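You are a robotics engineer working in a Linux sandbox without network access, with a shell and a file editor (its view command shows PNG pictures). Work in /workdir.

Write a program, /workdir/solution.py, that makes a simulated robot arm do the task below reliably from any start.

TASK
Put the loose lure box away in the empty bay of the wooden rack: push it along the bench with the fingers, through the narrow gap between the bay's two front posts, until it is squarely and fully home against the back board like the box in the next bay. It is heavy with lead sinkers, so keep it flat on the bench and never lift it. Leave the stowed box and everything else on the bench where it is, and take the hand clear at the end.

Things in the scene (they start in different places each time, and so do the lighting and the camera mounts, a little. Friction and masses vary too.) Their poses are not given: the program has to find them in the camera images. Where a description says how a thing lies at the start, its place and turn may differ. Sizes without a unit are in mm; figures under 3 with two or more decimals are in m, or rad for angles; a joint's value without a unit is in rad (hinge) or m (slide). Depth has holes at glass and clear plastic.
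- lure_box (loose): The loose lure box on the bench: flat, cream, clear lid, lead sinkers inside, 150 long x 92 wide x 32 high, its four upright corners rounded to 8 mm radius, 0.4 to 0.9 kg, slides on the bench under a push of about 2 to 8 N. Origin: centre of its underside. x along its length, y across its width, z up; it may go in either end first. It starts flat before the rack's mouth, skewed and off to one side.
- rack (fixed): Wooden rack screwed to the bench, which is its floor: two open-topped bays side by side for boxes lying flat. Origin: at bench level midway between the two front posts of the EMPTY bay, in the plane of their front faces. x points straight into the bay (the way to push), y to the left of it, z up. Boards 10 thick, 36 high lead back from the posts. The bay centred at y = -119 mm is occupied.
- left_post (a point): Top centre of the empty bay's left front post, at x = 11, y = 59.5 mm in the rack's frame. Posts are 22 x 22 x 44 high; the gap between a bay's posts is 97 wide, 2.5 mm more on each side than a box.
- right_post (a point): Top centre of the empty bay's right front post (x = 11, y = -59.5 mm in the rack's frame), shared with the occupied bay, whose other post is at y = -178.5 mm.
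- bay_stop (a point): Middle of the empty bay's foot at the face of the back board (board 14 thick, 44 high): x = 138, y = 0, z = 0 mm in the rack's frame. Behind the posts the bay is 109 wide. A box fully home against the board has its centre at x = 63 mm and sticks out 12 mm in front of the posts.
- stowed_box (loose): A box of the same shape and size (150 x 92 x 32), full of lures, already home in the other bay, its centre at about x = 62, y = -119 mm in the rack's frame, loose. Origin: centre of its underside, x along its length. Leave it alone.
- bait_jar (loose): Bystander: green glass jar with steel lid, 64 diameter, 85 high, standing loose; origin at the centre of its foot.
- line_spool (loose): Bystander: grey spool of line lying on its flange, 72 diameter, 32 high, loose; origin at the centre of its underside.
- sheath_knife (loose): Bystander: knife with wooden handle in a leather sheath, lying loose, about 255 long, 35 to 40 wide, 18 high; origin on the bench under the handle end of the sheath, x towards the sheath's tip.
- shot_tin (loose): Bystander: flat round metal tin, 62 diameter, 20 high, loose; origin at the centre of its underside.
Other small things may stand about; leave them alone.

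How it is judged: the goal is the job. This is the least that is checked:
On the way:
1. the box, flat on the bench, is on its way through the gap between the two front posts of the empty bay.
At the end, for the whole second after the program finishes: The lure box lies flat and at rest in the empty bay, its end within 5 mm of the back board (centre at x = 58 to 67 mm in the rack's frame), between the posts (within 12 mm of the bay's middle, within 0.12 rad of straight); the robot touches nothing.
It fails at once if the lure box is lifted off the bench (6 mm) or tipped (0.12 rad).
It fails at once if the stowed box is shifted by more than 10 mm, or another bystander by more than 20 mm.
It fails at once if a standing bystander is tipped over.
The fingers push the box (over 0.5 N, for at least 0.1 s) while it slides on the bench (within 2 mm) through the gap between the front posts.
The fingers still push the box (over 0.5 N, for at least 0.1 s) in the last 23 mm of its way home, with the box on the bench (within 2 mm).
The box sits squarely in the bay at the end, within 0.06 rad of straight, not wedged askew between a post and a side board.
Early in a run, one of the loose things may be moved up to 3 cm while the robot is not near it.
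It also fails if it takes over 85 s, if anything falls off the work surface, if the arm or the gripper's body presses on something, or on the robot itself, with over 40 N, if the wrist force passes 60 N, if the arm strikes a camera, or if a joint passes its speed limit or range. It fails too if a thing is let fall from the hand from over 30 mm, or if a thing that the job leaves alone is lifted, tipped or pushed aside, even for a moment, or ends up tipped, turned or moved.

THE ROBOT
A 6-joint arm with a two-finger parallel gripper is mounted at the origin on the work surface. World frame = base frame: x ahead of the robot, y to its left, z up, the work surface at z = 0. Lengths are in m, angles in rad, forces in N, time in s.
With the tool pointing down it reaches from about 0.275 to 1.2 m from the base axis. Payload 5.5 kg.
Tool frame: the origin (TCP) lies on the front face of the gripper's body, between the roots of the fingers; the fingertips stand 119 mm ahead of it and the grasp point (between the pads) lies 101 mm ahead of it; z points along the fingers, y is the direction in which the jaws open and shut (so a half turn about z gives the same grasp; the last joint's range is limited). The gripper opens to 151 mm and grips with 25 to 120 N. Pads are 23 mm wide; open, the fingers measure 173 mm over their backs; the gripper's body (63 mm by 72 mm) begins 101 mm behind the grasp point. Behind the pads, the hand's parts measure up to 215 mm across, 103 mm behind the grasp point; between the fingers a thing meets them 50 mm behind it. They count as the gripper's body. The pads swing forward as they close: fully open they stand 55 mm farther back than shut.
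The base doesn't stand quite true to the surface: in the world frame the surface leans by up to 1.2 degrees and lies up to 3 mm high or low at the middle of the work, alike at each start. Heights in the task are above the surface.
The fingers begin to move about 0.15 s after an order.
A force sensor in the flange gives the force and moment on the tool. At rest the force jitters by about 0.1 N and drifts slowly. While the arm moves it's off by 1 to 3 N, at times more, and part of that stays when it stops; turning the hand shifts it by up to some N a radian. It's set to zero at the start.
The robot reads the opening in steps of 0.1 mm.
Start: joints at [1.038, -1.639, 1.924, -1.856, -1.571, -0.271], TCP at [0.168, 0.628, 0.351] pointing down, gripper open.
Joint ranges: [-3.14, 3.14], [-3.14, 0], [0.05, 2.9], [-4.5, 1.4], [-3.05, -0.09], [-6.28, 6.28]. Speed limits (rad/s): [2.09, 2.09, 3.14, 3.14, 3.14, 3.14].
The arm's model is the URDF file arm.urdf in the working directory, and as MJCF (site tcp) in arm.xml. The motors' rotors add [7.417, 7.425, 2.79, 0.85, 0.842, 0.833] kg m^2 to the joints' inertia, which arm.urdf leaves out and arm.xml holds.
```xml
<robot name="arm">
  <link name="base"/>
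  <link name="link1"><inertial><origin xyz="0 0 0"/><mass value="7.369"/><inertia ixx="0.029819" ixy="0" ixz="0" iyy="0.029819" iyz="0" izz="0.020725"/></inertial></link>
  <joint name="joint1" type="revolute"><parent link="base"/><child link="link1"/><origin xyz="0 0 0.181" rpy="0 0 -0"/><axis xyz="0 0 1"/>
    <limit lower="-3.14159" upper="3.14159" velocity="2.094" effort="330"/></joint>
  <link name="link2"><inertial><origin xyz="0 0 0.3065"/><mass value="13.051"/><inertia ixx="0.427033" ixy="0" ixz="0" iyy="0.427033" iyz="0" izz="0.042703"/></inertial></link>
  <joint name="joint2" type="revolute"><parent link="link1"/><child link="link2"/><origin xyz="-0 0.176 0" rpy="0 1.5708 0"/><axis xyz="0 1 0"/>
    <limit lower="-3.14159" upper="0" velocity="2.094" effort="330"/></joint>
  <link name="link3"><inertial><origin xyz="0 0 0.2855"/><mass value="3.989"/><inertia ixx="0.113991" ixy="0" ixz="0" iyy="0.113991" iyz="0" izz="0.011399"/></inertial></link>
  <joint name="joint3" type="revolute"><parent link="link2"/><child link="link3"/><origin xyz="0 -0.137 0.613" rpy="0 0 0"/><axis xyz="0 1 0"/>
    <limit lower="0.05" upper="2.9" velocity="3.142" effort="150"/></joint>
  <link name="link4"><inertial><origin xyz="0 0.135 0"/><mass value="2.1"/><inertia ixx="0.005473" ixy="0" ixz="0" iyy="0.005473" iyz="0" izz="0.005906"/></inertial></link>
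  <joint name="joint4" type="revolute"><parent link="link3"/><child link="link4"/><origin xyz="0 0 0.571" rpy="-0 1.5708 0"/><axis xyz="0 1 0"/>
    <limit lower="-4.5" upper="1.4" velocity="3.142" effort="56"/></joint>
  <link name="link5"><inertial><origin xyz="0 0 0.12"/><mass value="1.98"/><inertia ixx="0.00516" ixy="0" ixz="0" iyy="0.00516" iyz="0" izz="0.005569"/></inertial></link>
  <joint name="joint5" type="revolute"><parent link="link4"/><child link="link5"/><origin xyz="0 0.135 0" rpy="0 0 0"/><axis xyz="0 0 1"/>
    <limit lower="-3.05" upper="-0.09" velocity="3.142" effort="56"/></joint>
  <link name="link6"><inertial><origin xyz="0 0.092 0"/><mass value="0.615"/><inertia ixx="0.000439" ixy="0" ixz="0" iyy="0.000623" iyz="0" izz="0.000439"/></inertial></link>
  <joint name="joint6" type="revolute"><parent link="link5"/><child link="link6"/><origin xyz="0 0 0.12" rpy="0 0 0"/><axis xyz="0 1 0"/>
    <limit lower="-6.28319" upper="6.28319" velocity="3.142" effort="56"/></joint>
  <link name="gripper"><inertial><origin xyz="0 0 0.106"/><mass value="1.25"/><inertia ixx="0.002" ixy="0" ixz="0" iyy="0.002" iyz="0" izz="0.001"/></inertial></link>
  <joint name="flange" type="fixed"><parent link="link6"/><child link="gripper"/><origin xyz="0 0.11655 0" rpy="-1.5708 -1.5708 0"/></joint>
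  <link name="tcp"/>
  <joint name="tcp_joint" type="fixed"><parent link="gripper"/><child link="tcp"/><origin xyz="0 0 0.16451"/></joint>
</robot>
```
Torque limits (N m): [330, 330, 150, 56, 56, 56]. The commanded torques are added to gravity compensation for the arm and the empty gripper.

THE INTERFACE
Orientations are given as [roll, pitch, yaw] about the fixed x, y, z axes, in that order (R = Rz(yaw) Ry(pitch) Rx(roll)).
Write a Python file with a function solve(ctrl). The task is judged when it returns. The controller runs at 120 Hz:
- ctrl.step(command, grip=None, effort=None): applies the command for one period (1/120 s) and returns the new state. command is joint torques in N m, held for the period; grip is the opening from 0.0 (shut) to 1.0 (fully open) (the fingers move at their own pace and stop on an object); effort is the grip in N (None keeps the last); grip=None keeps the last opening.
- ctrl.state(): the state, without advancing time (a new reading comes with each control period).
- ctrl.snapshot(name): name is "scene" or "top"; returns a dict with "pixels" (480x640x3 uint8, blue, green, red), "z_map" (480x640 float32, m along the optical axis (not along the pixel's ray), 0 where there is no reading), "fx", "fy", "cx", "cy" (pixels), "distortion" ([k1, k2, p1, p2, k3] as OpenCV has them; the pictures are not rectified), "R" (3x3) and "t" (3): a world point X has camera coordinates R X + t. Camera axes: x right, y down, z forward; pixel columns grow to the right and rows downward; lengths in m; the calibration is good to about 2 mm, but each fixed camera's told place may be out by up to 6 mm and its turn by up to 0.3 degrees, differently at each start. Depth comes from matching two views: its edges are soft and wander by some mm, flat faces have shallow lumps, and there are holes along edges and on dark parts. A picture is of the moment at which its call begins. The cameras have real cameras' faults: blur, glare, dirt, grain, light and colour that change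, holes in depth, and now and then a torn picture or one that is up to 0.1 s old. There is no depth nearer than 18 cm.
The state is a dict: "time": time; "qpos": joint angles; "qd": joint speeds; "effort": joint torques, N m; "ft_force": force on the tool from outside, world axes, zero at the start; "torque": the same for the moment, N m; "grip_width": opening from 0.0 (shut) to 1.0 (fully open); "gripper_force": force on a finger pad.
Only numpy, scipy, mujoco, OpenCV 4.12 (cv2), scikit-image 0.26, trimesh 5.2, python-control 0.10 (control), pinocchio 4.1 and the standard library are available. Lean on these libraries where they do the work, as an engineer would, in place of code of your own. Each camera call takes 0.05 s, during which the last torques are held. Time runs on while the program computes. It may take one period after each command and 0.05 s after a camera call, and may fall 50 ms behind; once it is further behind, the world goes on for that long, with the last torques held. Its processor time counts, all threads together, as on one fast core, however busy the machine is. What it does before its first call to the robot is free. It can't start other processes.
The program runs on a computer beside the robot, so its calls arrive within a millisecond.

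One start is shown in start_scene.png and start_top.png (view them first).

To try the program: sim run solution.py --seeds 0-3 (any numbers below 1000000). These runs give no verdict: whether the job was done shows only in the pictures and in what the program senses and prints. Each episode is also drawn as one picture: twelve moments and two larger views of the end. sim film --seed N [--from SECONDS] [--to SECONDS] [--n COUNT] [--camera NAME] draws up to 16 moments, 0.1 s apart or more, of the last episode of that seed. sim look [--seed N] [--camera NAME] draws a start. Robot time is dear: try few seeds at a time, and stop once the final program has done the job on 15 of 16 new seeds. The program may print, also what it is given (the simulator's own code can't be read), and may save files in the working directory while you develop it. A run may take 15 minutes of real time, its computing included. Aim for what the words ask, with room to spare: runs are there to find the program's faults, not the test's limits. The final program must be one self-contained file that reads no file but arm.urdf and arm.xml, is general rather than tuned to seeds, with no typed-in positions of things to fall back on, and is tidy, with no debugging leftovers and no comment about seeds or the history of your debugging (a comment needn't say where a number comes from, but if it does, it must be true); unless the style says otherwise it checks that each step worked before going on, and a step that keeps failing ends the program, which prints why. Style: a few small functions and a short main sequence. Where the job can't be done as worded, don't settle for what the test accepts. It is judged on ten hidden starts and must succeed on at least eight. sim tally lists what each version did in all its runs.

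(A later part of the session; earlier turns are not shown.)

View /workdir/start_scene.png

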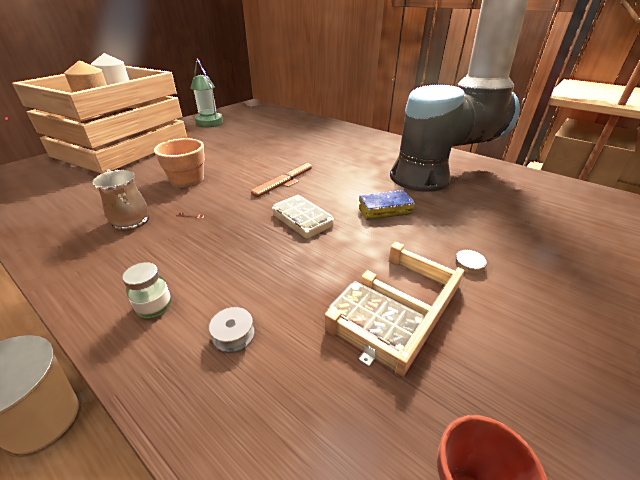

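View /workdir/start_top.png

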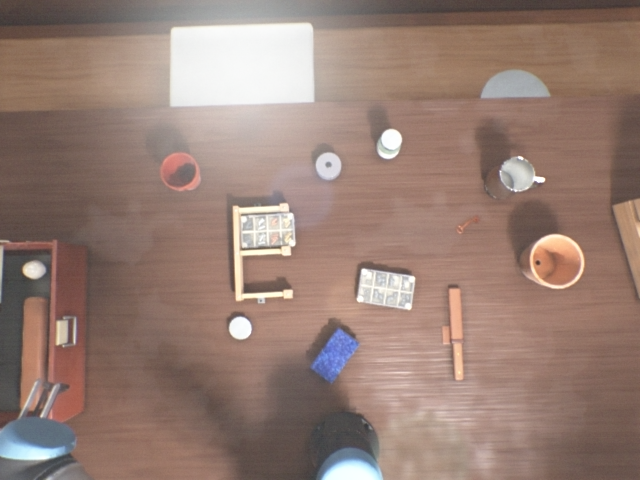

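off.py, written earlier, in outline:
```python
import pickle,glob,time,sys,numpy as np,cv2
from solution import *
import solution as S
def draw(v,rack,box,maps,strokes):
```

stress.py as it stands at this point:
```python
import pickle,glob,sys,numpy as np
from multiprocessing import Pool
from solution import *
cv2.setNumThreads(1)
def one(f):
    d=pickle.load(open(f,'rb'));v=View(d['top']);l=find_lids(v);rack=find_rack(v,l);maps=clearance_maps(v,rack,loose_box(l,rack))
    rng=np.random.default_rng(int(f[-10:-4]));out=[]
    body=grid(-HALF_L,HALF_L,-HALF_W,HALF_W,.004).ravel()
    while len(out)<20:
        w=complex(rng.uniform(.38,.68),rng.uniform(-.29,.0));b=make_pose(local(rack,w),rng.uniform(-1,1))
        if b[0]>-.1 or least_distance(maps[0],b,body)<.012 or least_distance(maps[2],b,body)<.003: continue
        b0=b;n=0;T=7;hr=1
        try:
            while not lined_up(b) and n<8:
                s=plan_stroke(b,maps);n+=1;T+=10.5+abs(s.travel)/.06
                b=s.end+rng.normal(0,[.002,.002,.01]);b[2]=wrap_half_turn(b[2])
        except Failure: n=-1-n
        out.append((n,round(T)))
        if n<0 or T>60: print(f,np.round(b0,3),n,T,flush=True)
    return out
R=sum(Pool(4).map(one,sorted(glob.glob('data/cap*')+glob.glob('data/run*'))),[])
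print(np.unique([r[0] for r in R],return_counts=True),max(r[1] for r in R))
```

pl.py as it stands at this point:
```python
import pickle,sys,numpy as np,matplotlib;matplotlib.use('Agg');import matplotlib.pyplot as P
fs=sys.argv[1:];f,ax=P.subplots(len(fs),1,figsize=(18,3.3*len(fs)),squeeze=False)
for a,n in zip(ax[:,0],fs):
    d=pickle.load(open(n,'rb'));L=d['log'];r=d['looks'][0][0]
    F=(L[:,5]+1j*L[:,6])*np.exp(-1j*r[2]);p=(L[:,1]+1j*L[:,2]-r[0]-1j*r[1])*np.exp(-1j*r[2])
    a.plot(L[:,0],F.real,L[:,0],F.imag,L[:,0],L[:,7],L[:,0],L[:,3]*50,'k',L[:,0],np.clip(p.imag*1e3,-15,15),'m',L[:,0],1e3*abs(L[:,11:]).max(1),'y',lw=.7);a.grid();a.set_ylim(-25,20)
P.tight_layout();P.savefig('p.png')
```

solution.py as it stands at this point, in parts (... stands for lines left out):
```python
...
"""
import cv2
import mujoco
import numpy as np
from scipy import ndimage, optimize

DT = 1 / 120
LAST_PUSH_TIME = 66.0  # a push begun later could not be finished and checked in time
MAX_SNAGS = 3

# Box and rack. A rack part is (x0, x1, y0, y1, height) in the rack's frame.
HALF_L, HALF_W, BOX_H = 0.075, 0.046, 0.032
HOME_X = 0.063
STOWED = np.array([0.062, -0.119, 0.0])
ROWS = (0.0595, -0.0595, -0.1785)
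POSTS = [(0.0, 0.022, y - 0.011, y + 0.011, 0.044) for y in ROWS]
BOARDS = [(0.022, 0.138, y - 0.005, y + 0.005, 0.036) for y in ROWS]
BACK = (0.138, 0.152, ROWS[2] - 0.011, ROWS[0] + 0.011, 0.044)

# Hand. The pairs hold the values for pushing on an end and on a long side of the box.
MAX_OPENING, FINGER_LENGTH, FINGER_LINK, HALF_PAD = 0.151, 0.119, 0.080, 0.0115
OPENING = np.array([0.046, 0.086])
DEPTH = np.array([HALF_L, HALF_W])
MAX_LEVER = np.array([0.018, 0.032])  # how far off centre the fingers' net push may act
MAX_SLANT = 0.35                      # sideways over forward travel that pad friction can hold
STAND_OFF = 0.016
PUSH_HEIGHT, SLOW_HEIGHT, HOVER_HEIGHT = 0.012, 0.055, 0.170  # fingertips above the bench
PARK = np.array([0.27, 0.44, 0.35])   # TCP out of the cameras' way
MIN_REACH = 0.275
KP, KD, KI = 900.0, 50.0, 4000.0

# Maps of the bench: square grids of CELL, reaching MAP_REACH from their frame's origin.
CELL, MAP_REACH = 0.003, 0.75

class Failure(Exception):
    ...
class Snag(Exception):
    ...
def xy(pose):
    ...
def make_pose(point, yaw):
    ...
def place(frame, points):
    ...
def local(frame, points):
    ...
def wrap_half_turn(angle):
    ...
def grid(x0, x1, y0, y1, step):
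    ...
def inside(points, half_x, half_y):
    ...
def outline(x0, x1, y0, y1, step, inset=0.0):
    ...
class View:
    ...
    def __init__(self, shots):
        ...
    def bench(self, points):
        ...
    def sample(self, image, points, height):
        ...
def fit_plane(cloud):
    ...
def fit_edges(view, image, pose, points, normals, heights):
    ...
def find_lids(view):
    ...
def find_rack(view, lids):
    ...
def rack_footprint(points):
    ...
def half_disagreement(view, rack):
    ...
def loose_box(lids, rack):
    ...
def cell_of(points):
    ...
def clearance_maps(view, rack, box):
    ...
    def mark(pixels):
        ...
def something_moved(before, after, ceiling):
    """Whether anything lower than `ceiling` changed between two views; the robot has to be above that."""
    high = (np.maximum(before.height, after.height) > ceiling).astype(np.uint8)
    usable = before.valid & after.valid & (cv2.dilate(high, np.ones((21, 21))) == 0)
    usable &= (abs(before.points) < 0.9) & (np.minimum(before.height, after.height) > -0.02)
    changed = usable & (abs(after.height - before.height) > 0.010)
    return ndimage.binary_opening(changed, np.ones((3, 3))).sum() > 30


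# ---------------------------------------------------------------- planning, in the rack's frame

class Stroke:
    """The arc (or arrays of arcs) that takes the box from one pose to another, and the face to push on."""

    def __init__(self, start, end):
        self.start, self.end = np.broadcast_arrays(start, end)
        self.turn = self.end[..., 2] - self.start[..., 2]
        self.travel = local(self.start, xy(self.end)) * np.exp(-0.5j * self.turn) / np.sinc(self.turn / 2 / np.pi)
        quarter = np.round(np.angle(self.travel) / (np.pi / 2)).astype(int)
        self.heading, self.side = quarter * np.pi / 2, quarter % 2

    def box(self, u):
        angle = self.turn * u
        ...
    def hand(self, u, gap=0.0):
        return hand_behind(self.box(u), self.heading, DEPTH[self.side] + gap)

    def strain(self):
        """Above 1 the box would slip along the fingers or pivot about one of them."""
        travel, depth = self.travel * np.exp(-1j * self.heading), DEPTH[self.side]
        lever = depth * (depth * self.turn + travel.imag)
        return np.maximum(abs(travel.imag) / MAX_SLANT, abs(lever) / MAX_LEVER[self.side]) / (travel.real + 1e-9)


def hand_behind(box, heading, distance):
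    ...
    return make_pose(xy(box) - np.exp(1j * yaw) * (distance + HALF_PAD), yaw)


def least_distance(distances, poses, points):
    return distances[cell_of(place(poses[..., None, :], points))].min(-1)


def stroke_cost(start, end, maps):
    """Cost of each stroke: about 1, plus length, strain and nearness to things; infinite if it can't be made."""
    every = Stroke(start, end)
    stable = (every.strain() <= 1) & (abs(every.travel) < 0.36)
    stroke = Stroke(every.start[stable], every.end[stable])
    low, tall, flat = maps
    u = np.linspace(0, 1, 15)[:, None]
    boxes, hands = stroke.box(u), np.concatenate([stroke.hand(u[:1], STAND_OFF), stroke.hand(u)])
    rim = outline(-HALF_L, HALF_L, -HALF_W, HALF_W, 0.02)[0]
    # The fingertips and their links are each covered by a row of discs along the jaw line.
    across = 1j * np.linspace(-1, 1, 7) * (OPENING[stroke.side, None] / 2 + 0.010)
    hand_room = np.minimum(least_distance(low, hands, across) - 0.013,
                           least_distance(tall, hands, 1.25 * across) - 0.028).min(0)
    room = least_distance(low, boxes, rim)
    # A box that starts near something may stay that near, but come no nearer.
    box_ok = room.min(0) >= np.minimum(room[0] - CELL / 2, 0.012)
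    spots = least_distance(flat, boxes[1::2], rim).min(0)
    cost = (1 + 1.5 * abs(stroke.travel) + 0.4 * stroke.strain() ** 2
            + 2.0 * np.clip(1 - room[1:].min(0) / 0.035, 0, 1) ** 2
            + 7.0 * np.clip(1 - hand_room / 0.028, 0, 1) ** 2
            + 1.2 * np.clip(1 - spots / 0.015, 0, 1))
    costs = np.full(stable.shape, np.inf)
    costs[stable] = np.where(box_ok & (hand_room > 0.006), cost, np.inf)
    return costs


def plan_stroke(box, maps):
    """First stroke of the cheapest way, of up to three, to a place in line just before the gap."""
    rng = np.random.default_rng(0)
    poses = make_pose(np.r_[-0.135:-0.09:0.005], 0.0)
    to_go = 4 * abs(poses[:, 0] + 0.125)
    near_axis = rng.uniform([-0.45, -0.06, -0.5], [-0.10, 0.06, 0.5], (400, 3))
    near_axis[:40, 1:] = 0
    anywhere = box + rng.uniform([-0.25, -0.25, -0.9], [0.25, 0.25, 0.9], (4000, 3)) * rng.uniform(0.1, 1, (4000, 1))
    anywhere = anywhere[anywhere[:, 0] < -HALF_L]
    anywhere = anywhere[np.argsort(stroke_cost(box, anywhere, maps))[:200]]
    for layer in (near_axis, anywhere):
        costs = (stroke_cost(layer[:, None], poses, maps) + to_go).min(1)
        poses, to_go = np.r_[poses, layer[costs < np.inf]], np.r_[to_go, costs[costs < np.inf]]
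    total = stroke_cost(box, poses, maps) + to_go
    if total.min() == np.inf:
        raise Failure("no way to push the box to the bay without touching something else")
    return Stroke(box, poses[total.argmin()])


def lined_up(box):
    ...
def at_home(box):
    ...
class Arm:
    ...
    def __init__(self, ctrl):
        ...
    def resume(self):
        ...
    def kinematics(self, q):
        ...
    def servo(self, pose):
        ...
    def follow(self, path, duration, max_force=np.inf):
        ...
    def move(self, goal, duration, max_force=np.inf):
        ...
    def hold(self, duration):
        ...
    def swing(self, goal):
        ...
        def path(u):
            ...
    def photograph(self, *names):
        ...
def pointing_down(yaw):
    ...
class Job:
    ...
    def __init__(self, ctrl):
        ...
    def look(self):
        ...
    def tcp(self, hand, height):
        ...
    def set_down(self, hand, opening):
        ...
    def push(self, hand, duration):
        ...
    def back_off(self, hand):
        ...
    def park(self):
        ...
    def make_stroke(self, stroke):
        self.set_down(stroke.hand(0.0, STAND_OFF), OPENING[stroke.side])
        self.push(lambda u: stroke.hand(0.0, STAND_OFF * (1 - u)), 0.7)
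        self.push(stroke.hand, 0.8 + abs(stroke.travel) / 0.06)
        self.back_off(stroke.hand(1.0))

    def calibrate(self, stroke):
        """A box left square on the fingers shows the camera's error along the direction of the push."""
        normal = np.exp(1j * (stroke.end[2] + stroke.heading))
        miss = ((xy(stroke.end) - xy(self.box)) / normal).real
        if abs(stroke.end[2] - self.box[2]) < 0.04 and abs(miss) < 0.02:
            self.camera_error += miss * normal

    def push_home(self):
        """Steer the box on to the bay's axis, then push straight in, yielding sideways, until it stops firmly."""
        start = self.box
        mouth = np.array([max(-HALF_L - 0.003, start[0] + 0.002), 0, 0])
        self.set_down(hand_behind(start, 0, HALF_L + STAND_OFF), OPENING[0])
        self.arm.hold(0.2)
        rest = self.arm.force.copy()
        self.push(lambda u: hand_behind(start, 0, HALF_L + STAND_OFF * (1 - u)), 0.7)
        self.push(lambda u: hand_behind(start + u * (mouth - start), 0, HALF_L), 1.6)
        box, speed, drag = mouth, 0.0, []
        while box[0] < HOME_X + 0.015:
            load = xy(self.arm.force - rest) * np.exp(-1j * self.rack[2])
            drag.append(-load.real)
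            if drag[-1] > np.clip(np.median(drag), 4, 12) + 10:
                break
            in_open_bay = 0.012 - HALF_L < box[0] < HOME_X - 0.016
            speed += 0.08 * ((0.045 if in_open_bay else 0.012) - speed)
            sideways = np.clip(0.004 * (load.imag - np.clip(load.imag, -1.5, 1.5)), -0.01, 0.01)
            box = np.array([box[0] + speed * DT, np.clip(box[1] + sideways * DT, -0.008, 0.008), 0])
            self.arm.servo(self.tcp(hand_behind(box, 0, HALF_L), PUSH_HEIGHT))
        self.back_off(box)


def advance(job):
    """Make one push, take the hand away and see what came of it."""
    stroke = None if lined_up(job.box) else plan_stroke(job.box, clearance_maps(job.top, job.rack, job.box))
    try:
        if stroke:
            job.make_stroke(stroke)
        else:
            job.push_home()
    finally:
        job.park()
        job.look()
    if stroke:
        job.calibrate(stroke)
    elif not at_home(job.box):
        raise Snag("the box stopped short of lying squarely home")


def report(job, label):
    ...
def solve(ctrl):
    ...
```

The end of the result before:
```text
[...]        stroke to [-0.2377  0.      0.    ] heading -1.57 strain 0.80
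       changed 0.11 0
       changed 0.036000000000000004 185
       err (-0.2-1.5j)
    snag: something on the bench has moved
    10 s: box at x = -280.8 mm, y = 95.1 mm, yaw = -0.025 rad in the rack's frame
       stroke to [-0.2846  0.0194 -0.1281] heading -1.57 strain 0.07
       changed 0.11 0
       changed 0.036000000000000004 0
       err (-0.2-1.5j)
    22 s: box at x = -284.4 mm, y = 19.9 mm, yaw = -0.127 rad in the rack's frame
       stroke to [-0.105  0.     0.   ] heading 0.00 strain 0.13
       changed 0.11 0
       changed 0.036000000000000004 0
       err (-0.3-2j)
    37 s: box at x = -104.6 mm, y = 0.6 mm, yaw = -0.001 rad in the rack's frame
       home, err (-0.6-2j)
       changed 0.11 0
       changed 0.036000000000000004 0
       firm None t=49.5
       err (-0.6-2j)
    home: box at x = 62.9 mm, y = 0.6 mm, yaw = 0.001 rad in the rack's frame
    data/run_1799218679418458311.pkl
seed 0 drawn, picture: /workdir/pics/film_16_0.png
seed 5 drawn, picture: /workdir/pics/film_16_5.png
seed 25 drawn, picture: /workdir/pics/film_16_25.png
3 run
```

```bash
cd /workdir; cat > nw.py <<'E'
from off import *
C=[('cap_1799216795278510476',[-0.109,-0.107,0.916]),('cap_1799216816764647156',[-0.135,-0.14,0.433]),('cap_1799216816771768782',[-0.336,0.119,0.42]),('cap_1799216816764647156',[-0.103,-0.12,-0.932]),('old/run_1799218292280233261',[-0.345,-0.301,0.161])]
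I=[]
for f,b in C:
    d=pickle.load(open('data/%s.pkl'%f,'rb'));v=View(d['top']);l=find_lids(v);rack=find_rack(v,l);maps=clearance_maps(v,rack,loose_box(l,rack));b=np.array(b)
    ss=[];t=time.process_time()
    try:
        while not lined_up(b): s=plan_stroke(b,maps);ss.append(s);b=s.end
    except Failure: ss.append(Stroke(b,b+[1e-4,0,0]));print('fail',end=' ')
    print(len(ss),(time.process_time()-t)/len(ss))
    I.append(draw(v,rack,b,maps,ss))
I.append(0*I[0]);cv2.imwrite('t.png',np.vstack([np.hstack(I[:3]),np.hstack(I[3:])]))
E
python3 nw.py
```

View /workdir/t.png

```text
fail 1 0.8676164959999997
fail 1 0.7233637909999997
fail 1 0.7960636760000002
fail 1 0.5136436580000003
fail 1 0.45412547099999934
```

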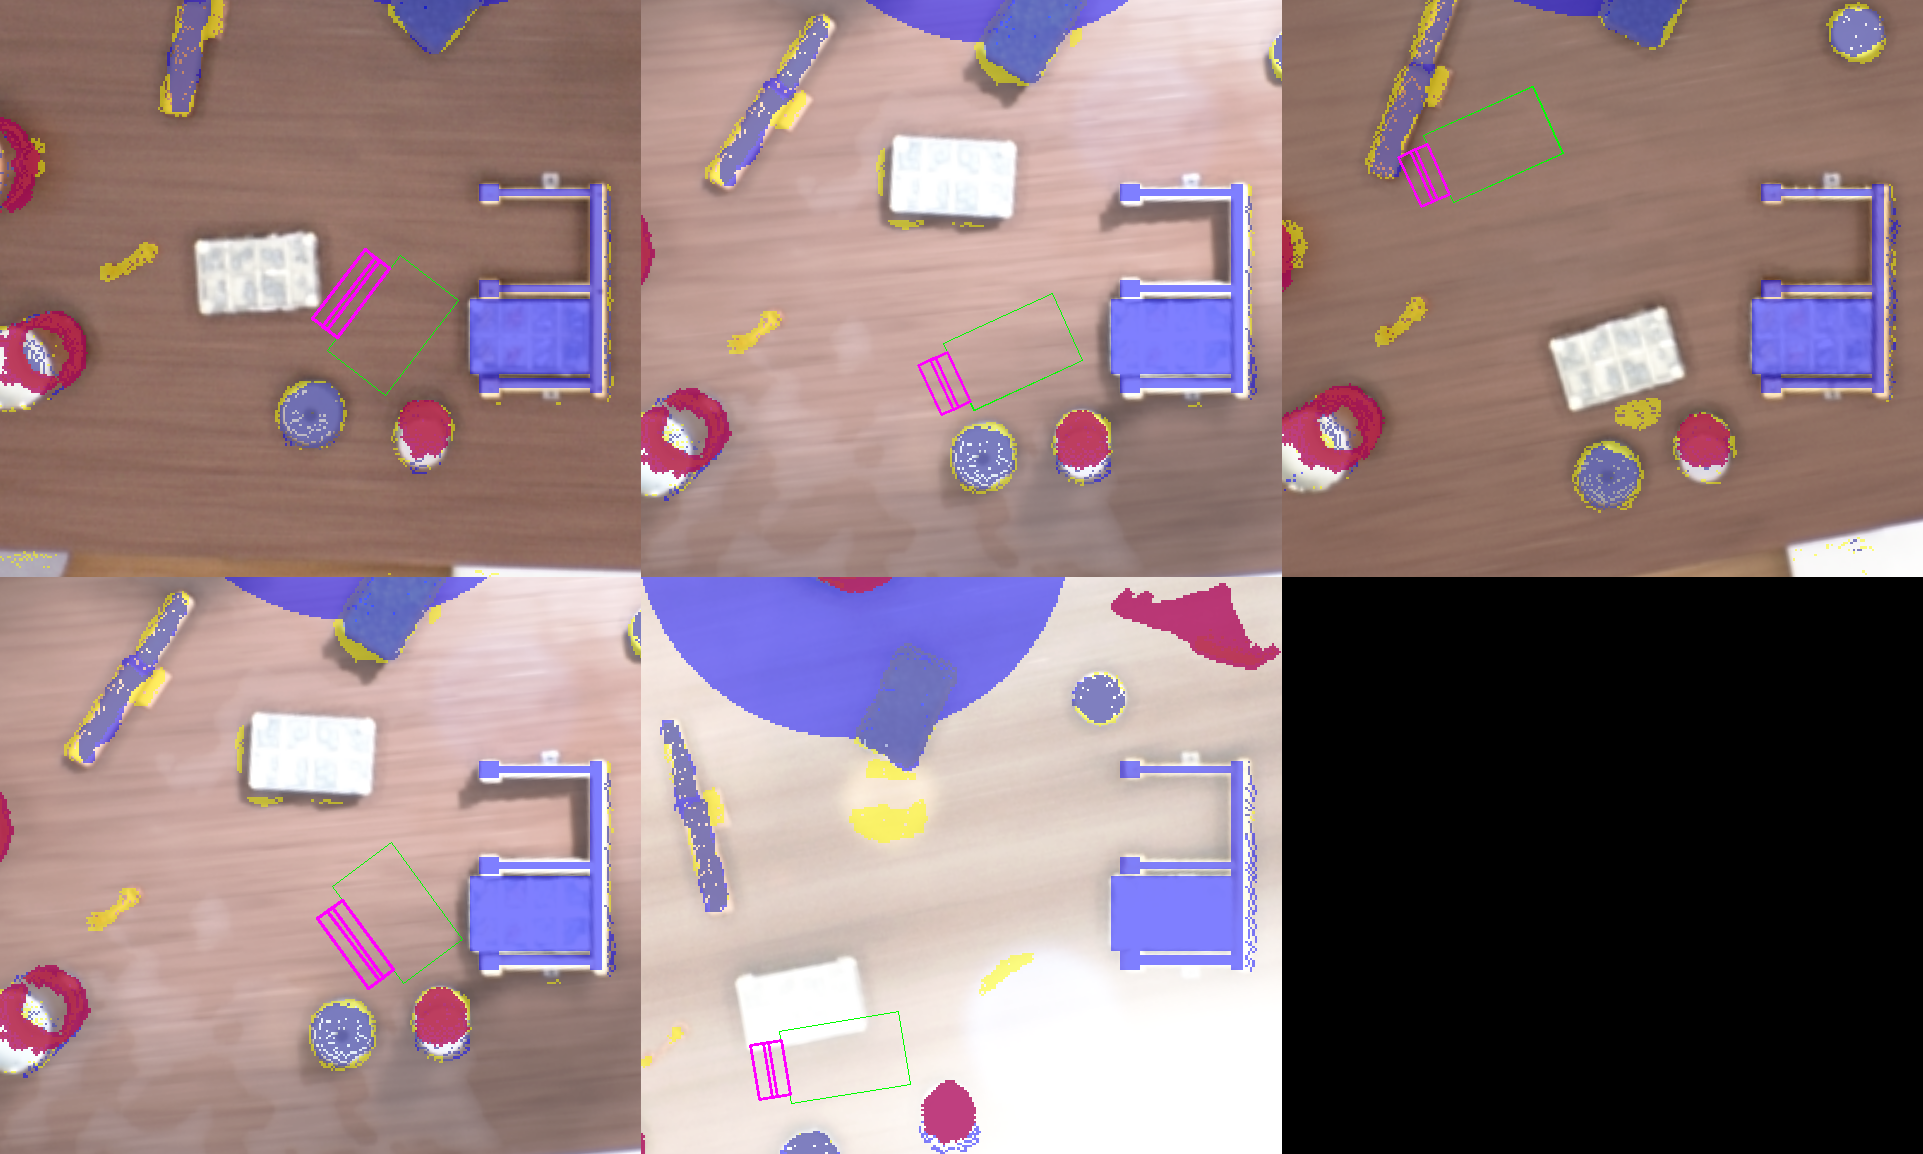

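```bash
cd /workdir; python3 - <<'E'
s=open('solution.py').read()
def rep(a,b):
    global s
    assert s.count(a)==1,a
    s=s.replace(a,b)
rep("# Hand. The pairs hold the values for pushing on an end and on a long side of the box.","# Hand. The pairs hold the values for a narrow and a wide spread of the fingers.")
rep("DEPTH = np.array([HALF_L, HALF_W])\n","")
rep('''and the face to push on."""

    def __init__(self, start, end):''','''and the face to push on.

    The fingers are spread wide on a long side, unless told to stay narrow.
    """

    def __init__(self, start, end, narrow=False):''')
rep("""        self.heading, self.side = quarter * np.pi / 2, quarter % 2
""","""        self.heading, self.depth = quarter * np.pi / 2, np.where(quarter % 2, HALF_W, HALF_L)
        self.spread = quarter % 2 * (not narrow)
""")
rep("DEPTH[self.side] + gap","self.depth + gap")
rep("""        travel, depth = self.travel * np.exp(-1j * self.heading), DEPTH[self.side]
        lever = depth * (depth * self.turn + travel.imag)
""","""        travel = self.travel * np.exp(-1j * self.heading)
        lever = self.depth * (self.depth * self.turn + travel.imag)
""")
s=s.replace("[self.side]","[self.spread]").replace("[stroke.side","[stroke.spread")
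rep("def stroke_cost(start, end, maps):","def stroke_cost(start, end, maps, narrow=False):")
rep("Stroke(start, end)\n    stable","Stroke(start, end, narrow)\n    stable")
rep("every.end[stable])","every.end[stable], narrow)")
rep('''    rng = np.random.default_rng(0)
''','''    def first_costs(ends):
        return np.array([stroke_cost(box, ends, maps), stroke_cost(box, ends, maps, narrow=True) + 0.2])

    rng = np.random.default_rng(0)
''')
rep("np.argsort(stroke_cost(box, anywhere, maps))[:200]","np.argsort(first_costs(anywhere).min(0))[:200]")
rep("total = stroke_cost(box, poses, maps) + to_go","total = first_costs(poses) + to_go")
rep("    return Stroke(box, poses[total.argmin()])","    narrow, best = np.unravel_index(total.argmin(), total.shape)\n    return Stroke(box, poses[best], narrow)")
open('solution.py','w').write(s)
E
sed -i 's/s\.side/s.spread/' off.py; python3 nw.py; OMP_NUM_THREADS=1 python3 stress.py; awk 'length>120' solution.py; python3 -m pyflakes solution.py
```

View /workdir/t.png

```text
fail 1 1.4093839570000002
fail 1 1.283542412
2 1.4266009135000002
fail 1 0.9326570169999986
3 0.689835413666667
data/cap_1799216795278510476.pkl [-0.109 -0.107  0.916] -1 7
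data/cap_1799216816764647156.pkl [-0.135 -0.14   0.433] -1 7
data/cap_1799216816764647156.pkl [-0.103 -0.12  -0.932] -1 7
(array([-1,  1,  2,  3]), array([  3,  39, 130,   8])) 47
```

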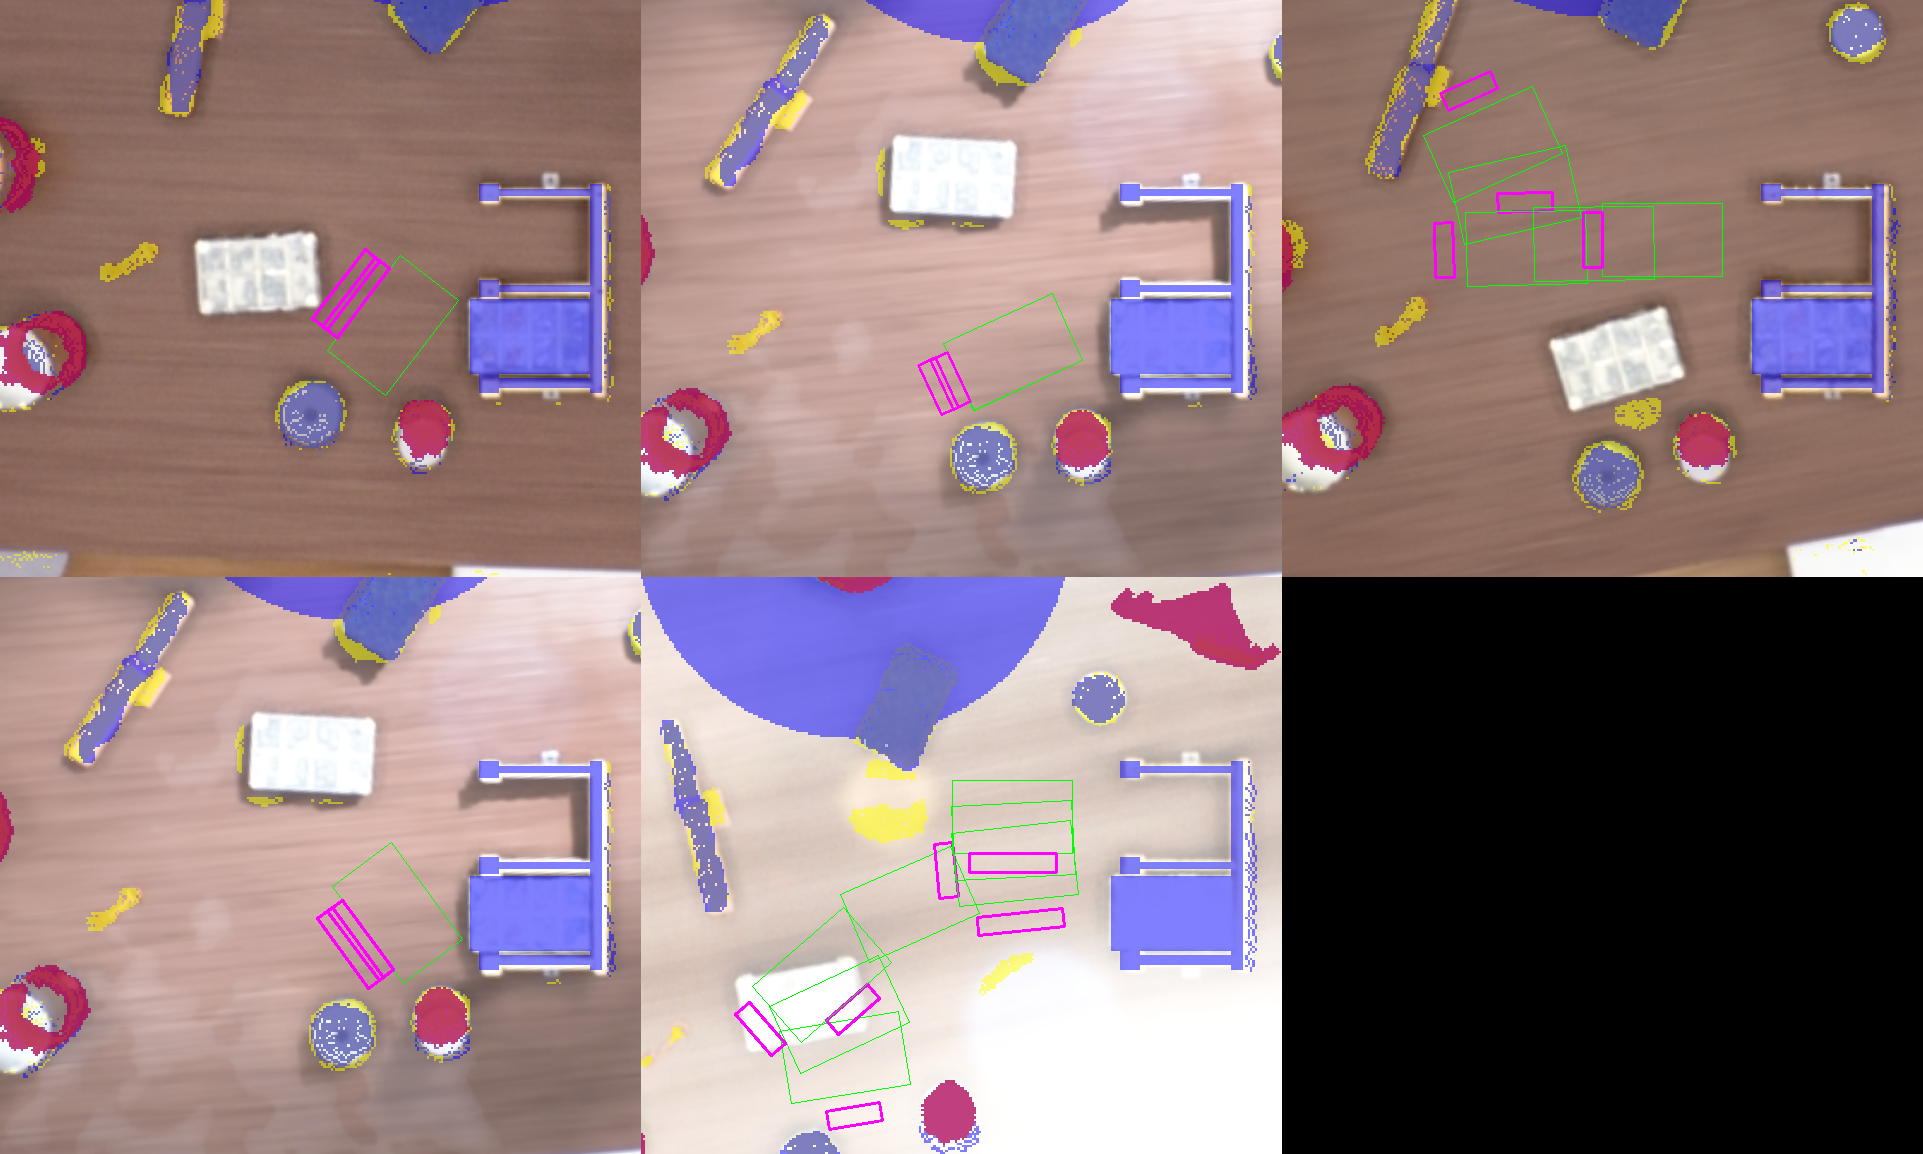

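```bash
cd /workdir; mv data/run* data/old; cat solution.py dbg_part.py > dev.py; cat >> dev.py <<'E'
_fr=find_rack
def find_rack(v,l):
    r=_fr(v,l); return make_pose(place(r,0.0055j),r[2])
E
sim run dev.py --seeds 3 | grep -v changed; python3 pl.py data/run*
```

View /workdir/p.png

```text
seed 3: ran (61.41 s, 2.28 s of it while the program computed)
  peaks (forces smoothed over 0.04 s; joint_speed as a share of its limit): {'wrist_N': 14.04, 'joint_speed': 0.68}
  printed:
       err (2.4-1.1j)
    1 s: box at x = -277.7 mm, y = -46.7 mm, yaw = 0.064 rad in the rack's frame
       stroke to [-0.12  0.    0.  ] heading 0.00 strain 0.96
       err (2.4-1.1j)
    snag: something on the bench has moved
    8 s: box at x = -286.5 mm, y = -67.3 mm, yaw = 0.057 rad in the rack's frame
       stroke to [-0.2905 -0.02    0.1097] heading 1.57 strain 0.07
       err (2.4-1.1j)
    19 s: box at x = -290.5 mm, y = -19.0 mm, yaw = 0.104 rad in the rack's frame
       stroke to [-0.125  0.     0.   ] heading 0.00 strain 0.18
       err (2.5-2.1j)
    33 s: box at x = -123.4 mm, y = -0.6 mm, yaw = 0.010 rad in the rack's frame
       home, err (0.9-2.1j)
       firm None t=41.1
       err (0.9-2.1j)
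    snag: the box stopped short of lying squarely home
    44 s: box at x = -73.4 mm, y = -0.2 mm, yaw = -0.007 rad in the rack's frame
       home, err (0.9-2.1j)
       firm None t=56.6
       err (0.9-2.1j)
    home: box at x = 62.8 mm, y = -3.9 mm, yaw = -0.007 rad in the rack's frame
    data/run_1799219197614639942.pkl
seed 3 drawn, picture: /workdir/pics/film_17_3.png
1 run
```

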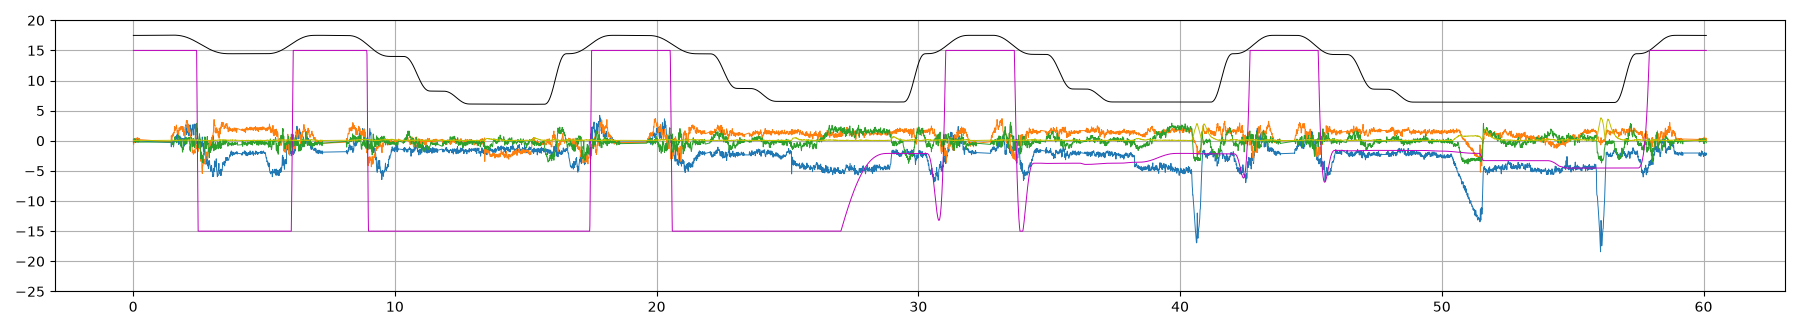

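```bash
cd /workdir; python3 - <<'E'
s=open('solution.py').read()
def rep(a,b):
    global s
    assert s.count(a)==1,a
    s=s.replace(a,b)
i=s.index("    def push_home(self):");j=s.index("def advance(job)")
s=s[:i]+'''    def push_home(self):
        """Steer the box on to the bay's axis, then slide it in."""
        start = self.box
        mouth = np.array([max(-HALF_L - 0.003, start[0] + 0.002), 0, 0])
        self.set_down(hand_behind(start, 0, HALF_L + STAND_OFF), OPENING[0])
        self.arm.hold(0.2)
        rest = self.arm.force.copy()
        self.push(lambda u: hand_behind(start, 0, HALF_L + STAND_OFF * (1 - u)), 0.7)
        self.push(lambda u: hand_behind(start + u * (mouth - start), 0, HALF_L), 1.6)
        self.slide_in(mouth, rest)

    def slide_in(self, box, rest):
        """Push straight in, yielding sideways to the posts, until the box has stood still under a firm press."""
        speed, drag, pressed = 0.0, [], 0.0
        deadline = self.arm.state["time"] + 8
        while pressed < 0.8 and box[0] < HOME_X + 0.015 and self.arm.state["time"] < deadline:
            load = xy(self.arm.force - rest) * np.exp(-1j * self.rack[2])
            drag.append(-load.real)
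            press = (drag[-1] - np.clip(np.median(drag), 4, 9)) / SEATING_FORCE
            pressed = pressed + DT if press > 0.7 else 0.0
            in_open_bay = 0.012 - HALF_L < box[0] < HOME_X - 0.016 and press < 0.3
            speed += 0.1 * ((0.045 if in_open_bay else 0.012 * np.clip(1 - press, -1, 1)) - speed)
            sideways = np.clip(0.004 * (load.imag - np.clip(load.imag, -1.2, 1.2)), -0.01, 0.01)
            box = np.array([box[0] + speed * DT, np.clip(box[1] + sideways * DT, -0.008, 0.008), 0])
            self.arm.servo(self.tcp(hand_behind(box, 0, HALF_L), PUSH_HEIGHT))
        self.back_off(box)


'''+s[j:]
rep("STAND_OFF = 0.016\n","STAND_OFF = 0.016\nSEATING_FORCE = 10.0                  # on top of the box's sliding friction\n")
rep("LAST_PUSH_TIME = 66.0","LAST_PUSH_TIME = 65.0")
open('solution.py','w').write(s)
E
mv data/run* data/old; cat solution.py dbg_part.py > dev.py; cat >> dev.py <<'E'
_fr=find_rack
def find_rack(v,l):
    r=_fr(v,l); return make_pose(place(r,0.0055j),r[2])
E
sim run dev.py --seeds 3 | grep -v changed; python3 pl.py data/run*
```

View /workdir/p.png

```text
seed 3: ran (51.17 s, 2.03 s of it while the program computed)
  peaks (forces smoothed over 0.04 s; joint_speed as a share of its limit): {'wrist_N': 19.57, 'joint_speed': 0.68}
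  printed:
       err (2.4-1.1j)
    1 s: box at x = -277.7 mm, y = -46.7 mm, yaw = 0.064 rad in the rack's frame
       stroke to [-0.12  0.    0.  ] heading 0.00 strain 0.96
       err (2.4-1.1j)
    snag: something on the bench has moved
    8 s: box at x = -286.6 mm, y = -67.2 mm, yaw = 0.066 rad in the rack's frame
       stroke to [-0.2906 -0.0199  0.1187] heading 1.57 strain 0.06
       err (2.4-1.1j)
    19 s: box at x = -290.8 mm, y = -19.1 mm, yaw = 0.115 rad in the rack's frame
       stroke to [-0.125  0.     0.   ] heading 0.00 strain 0.16
       err (2.5-1.9j)
    33 s: box at x = -123.5 mm, y = 0.1 mm, yaw = -0.009 rad in the rack's frame
       home, err (0.9-1.9j)
       firm None t=46.3
       err (0.9-1.9j)
    home: box at x = 62.6 mm, y = -3.8 mm, yaw = -0.004 rad in the rack's frame
    data/run_1799219425388242753.pkl
seed 3 drawn, picture: /workdir/pics/film_18_3.png
1 run
```

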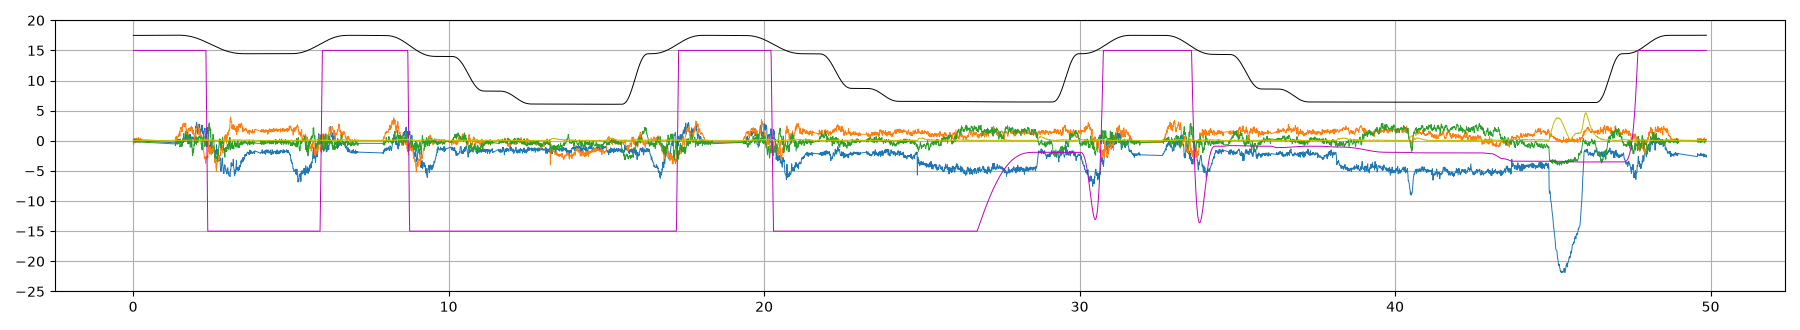

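```bash
cd /workdir; sim run solution.py --seeds 100-103; sim run solution.py --seeds 104-107; sim tally | tail -2
```

```bash
cd /workdir; cat solution.py | sed -n 1,60p; awk 'length>120' solution.py; wc -l solution.py
```

```text
seed 100: ran (47.76 s, 1.62 s of it while the program computed)
  peaks (forces smoothed over 0.04 s; joint_speed as a share of its limit): {'wrist_N': 20.73, 'joint_speed': 0.71}
  printed:
    1 s: box at x = -402.5 mm, y = -216.6 mm, yaw = 0.064 rad in the rack's frame
    13 s: box at x = -414.4 mm, y = -158.7 mm, yaw = 0.627 rad in the rack's frame
    30 s: box at x = -120.5 mm, y = -1.1 mm, yaw = -0.002 rad in the rack's frame
    home: box at x = 62.5 mm, y = 0.0 mm, yaw = -0.004 rad in the rack's frame
seed 101: ran (53.93 s, 2.02 s of it while the program computed)
  peaks (forces smoothed over 0.04 s; joint_speed as a share of its limit): {'wrist_N': 20.19, 'joint_speed': 0.73}
  printed:
    1 s: box at x = -202.7 mm, y = 15.8 mm, yaw = 0.100 rad in the rack's frame
    snag: something on the bench has moved
    9 s: box at x = -200.1 mm, y = 39.6 mm, yaw = 0.100 rad in the rack's frame
    22 s: box at x = -207.8 mm, y = 172.4 mm, yaw = 0.293 rad in the rack's frame
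    35 s: box at x = -134.9 mm, y = -2.7 mm, yaw = 0.001 rad in the rack's frame
    home: box at x = 62.7 mm, y = -0.2 mm, yaw = 0.000 rad in the rack's frame
seed 102: ran (63.66 s, 2.4 s of it while the program computed)
  peaks (forces smoothed over 0.04 s; joint_speed as a share of its limit): {'wrist_N': 20.15, 'joint_speed': 0.75}
  printed:
    1 s: box at x = -285.8 mm, y = 27.6 mm, yaw = 0.020 rad in the rack's frame
    snag: something on the bench has moved
    8 s: box at x = -290.8 mm, y = 49.9 mm, yaw = 0.020 rad in the rack's frame
    21 s: box at x = -224.4 mm, y = 166.9 mm, yaw = -0.791 rad in the rack's frame
    34 s: box at x = -116.9 mm, y = 71.1 mm, yaw = -0.611 rad in the rack's frame
    45 s: box at x = -135.6 mm, y = -1.6 mm, yaw = 0.000 rad in the rack's frame
    home: box at x = 62.6 mm, y = -0.0 mm, yaw = 0.001 rad in the rack's frame
seed 103: ran (39.58 s, 1.72 s of it while the program computed)
  peaks (forces smoothed over 0.04 s; joint_speed as a share of its limit): {'wrist_N': 19.43, 'joint_speed': 0.69}
  printed:
    1 s: box at x = -268.5 mm, y = 7.0 mm, yaw = -0.268 rad in the rack's frame
    snag: something on the bench has moved
    8 s: box at x = -276.8 mm, y = 21.8 mm, yaw = -0.268 rad in the rack's frame
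    21 s: box at x = -120.8 mm, y = -0.8 mm, yaw = 0.001 rad in the rack's frame
    home: box at x = 62.8 mm, y = 0.5 mm, yaw = -0.005 rad in the rack's frame
seed 100 drawn, picture: /workdir/pics/film_22_100.png
seed 101 drawn, picture: /workdir/pics/film_22_101.png
seed 102 drawn, picture: /workdir/pics/film_22_102.png
seed 103 drawn, picture: /workdir/pics/film_22_103.png
4 run
seed 104: ran (43.82 s, 1.38 s of it while the program computed)
  peaks (forces smoothed over 0.04 s; joint_speed as a share of its limit): {'wrist_N': 20.11, 'joint_speed': 0.7}
  printed:
    1 s: box at x = -222.2 mm, y = -133.3 mm, yaw = 0.201 rad in the rack's frame
    13 s: box at x = -226.3 mm, y = 3.2 mm, yaw = -0.000 rad in the rack's frame
    26 s: box at x = -121.5 mm, y = 0.5 mm, yaw = 0.001 rad in the rack's frame
    home: box at x = 62.8 mm, y = 0.4 mm, yaw = 0.005 rad in the rack's frame
seed 105: ran (39.18 s, 1.47 s of it while the program computed)
  peaks (forces smoothed over 0.04 s; joint_speed as a share of its limit): {'wrist_N': 19.66, 'joint_speed': 0.69}
  printed:
    1 s: box at x = -345.9 mm, y = -45.8 mm, yaw = 0.338 rad in the rack's frame
    snag: something on the bench has moved
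    7 s: box at x = -322.5 mm, y = -56.6 mm, yaw = 0.338 rad in the rack's frame
    21 s: box at x = -114.9 mm, y = -0.0 mm, yaw = -0.001 rad in the rack's frame
    home: box at x = 61.8 mm, y = -0.4 mm, yaw = 0.005 rad in the rack's frame
seed 106: ran (48.04 s, 2.58 s of it while the program computed)
  peaks (forces smoothed over 0.04 s; joint_speed as a share of its limit): {'wrist_N': 19.26, 'joint_speed': 0.73}
  printed:
    1 s: box at x = -178.6 mm, y = 45.2 mm, yaw = 0.095 rad in the rack's frame
    snag: something on the bench has moved
    7 s: box at x = -186.7 mm, y = 20.0 mm, yaw = 0.097 rad in the rack's frame
    19 s: box at x = -109.2 mm, y = 34.2 mm, yaw = 0.046 rad in the rack's frame
    30 s: box at x = -110.8 mm, y = 0.9 mm, yaw = 0.002 rad in the rack's frame
    home: box at x = 62.2 mm, y = -0.2 mm, yaw = 0.009 rad in the rack's frame
seed 107: ran (31.57 s, 0.91 s of it while the program computed)
  peaks (forces smoothed over 0.04 s; joint_speed as a share of its limit): {'wrist_N': 19.56, 'joint_speed': 0.73}
  printed:
    1 s: box at x = -131.3 mm, y = 82.3 mm, yaw = -0.005 rad in the rack's frame
    13 s: box at x = -120.5 mm, y = -2.4 mm, yaw = 0.001 rad in the rack's frame
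    home: box at x = 62.6 mm, y = -0.4 mm, yaw = -0.003 rad in the rack's frame
seed 104 drawn, picture: /workdir/pics/film_26_104.png
seed 105 drawn, picture: /workdir/pics/film_26_105.png
seed 106 drawn, picture: /workdir/pics/film_26_106.png
seed 107 drawn, picture: /workdir/pics/film_26_107.png
4 run
version 7, dev.py: 1 runs, on seeds 3; peak wrist force 20 N, highest fall 0 mm, largest shift of a thing to be left alone 0 mm
version 8, solution.py as it stands: 8 runs, on seeds 100-107; peak wrist force 21 N, highest fall 0 mm, largest shift of a thing to be left alone 0 mm
```

```text
"""Push the loose lure box into the empty bay of the rack.

The two parted fingers act as a flat fence on one face of the box, which then follows them along
straight lines and gentle arcs. The program looks, plans such strokes round the other things, makes
the first one and looks again, until the box lies in line before the gap; then it pushes it home.

A planar pose is (x, y, yaw) and a planar point a complex number. Units: m, rad, N, s.
"""
import cv2
import mujoco
import numpy as np
from scipy import ndimage, optimize

DT = 1 / 120
LAST_PUSH_TIME = 65.0  # a push begun later could not be finished and checked in time
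MAX_SNAGS = 3

# Box and rack. A rack part is (x0, x1, y0, y1, height) in the rack's frame.
HALF_L, HALF_W, BOX_H = 0.075, 0.046, 0.032
HOME_X = 0.063
STOWED = np.array([0.062, -0.119, 0.0])
ROWS = (0.0595, -0.0595, -0.1785)
POSTS = [(0.0, 0.022, y - 0.011, y + 0.011, 0.044) for y in ROWS]
BOARDS = [(0.022, 0.138, y - 0.005, y + 0.005, 0.036) for y in ROWS]
BACK = (0.138, 0.152, ROWS[2] - 0.011, ROWS[0] + 0.011, 0.044)

# Hand. The pairs hold the values for a narrow and a wide spread of the fingers.
MAX_OPENING, FINGER_LENGTH, FINGER_LINK, HALF_PAD = 0.151, 0.119, 0.080, 0.0115
OPENING = np.array([0.046, 0.086])
MAX_LEVER = np.array([0.018, 0.032])  # how far off centre the fingers' net push may act
MAX_SLANT = 0.35                      # sideways over forward travel that pad friction can hold
STAND_OFF = 0.016
SEATING_FORCE = 10.0                  # on top of the box's sliding friction
PUSH_HEIGHT, SLOW_HEIGHT, HOVER_HEIGHT = 0.012, 0.055, 0.170  # fingertips above the bench
PARK = np.array([0.27, 0.44, 0.35])   # TCP out of the cameras' way
MIN_REACH = 0.275
KP, KD, KI = 900.0, 50.0, 4000.0

# Maps of the bench: square grids of CELL, reaching MAP_REACH from their frame's origin.
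CELL, MAP_REACH = 0.003, 0.75


class Failure(Exception):
    """The job can't go on."""


class Snag(Exception):
    """A push was cut short; it is worth looking and trying again."""


# ---------------------------------------------------------------- planar geometry

def xy(pose):
    return pose[..., 0] + 1j * pose[..., 1]


def make_pose(point, yaw):
    return np.stack(np.broadcast_arrays(np.real(point), np.imag(point), yaw), -1)


602 solution.py
```

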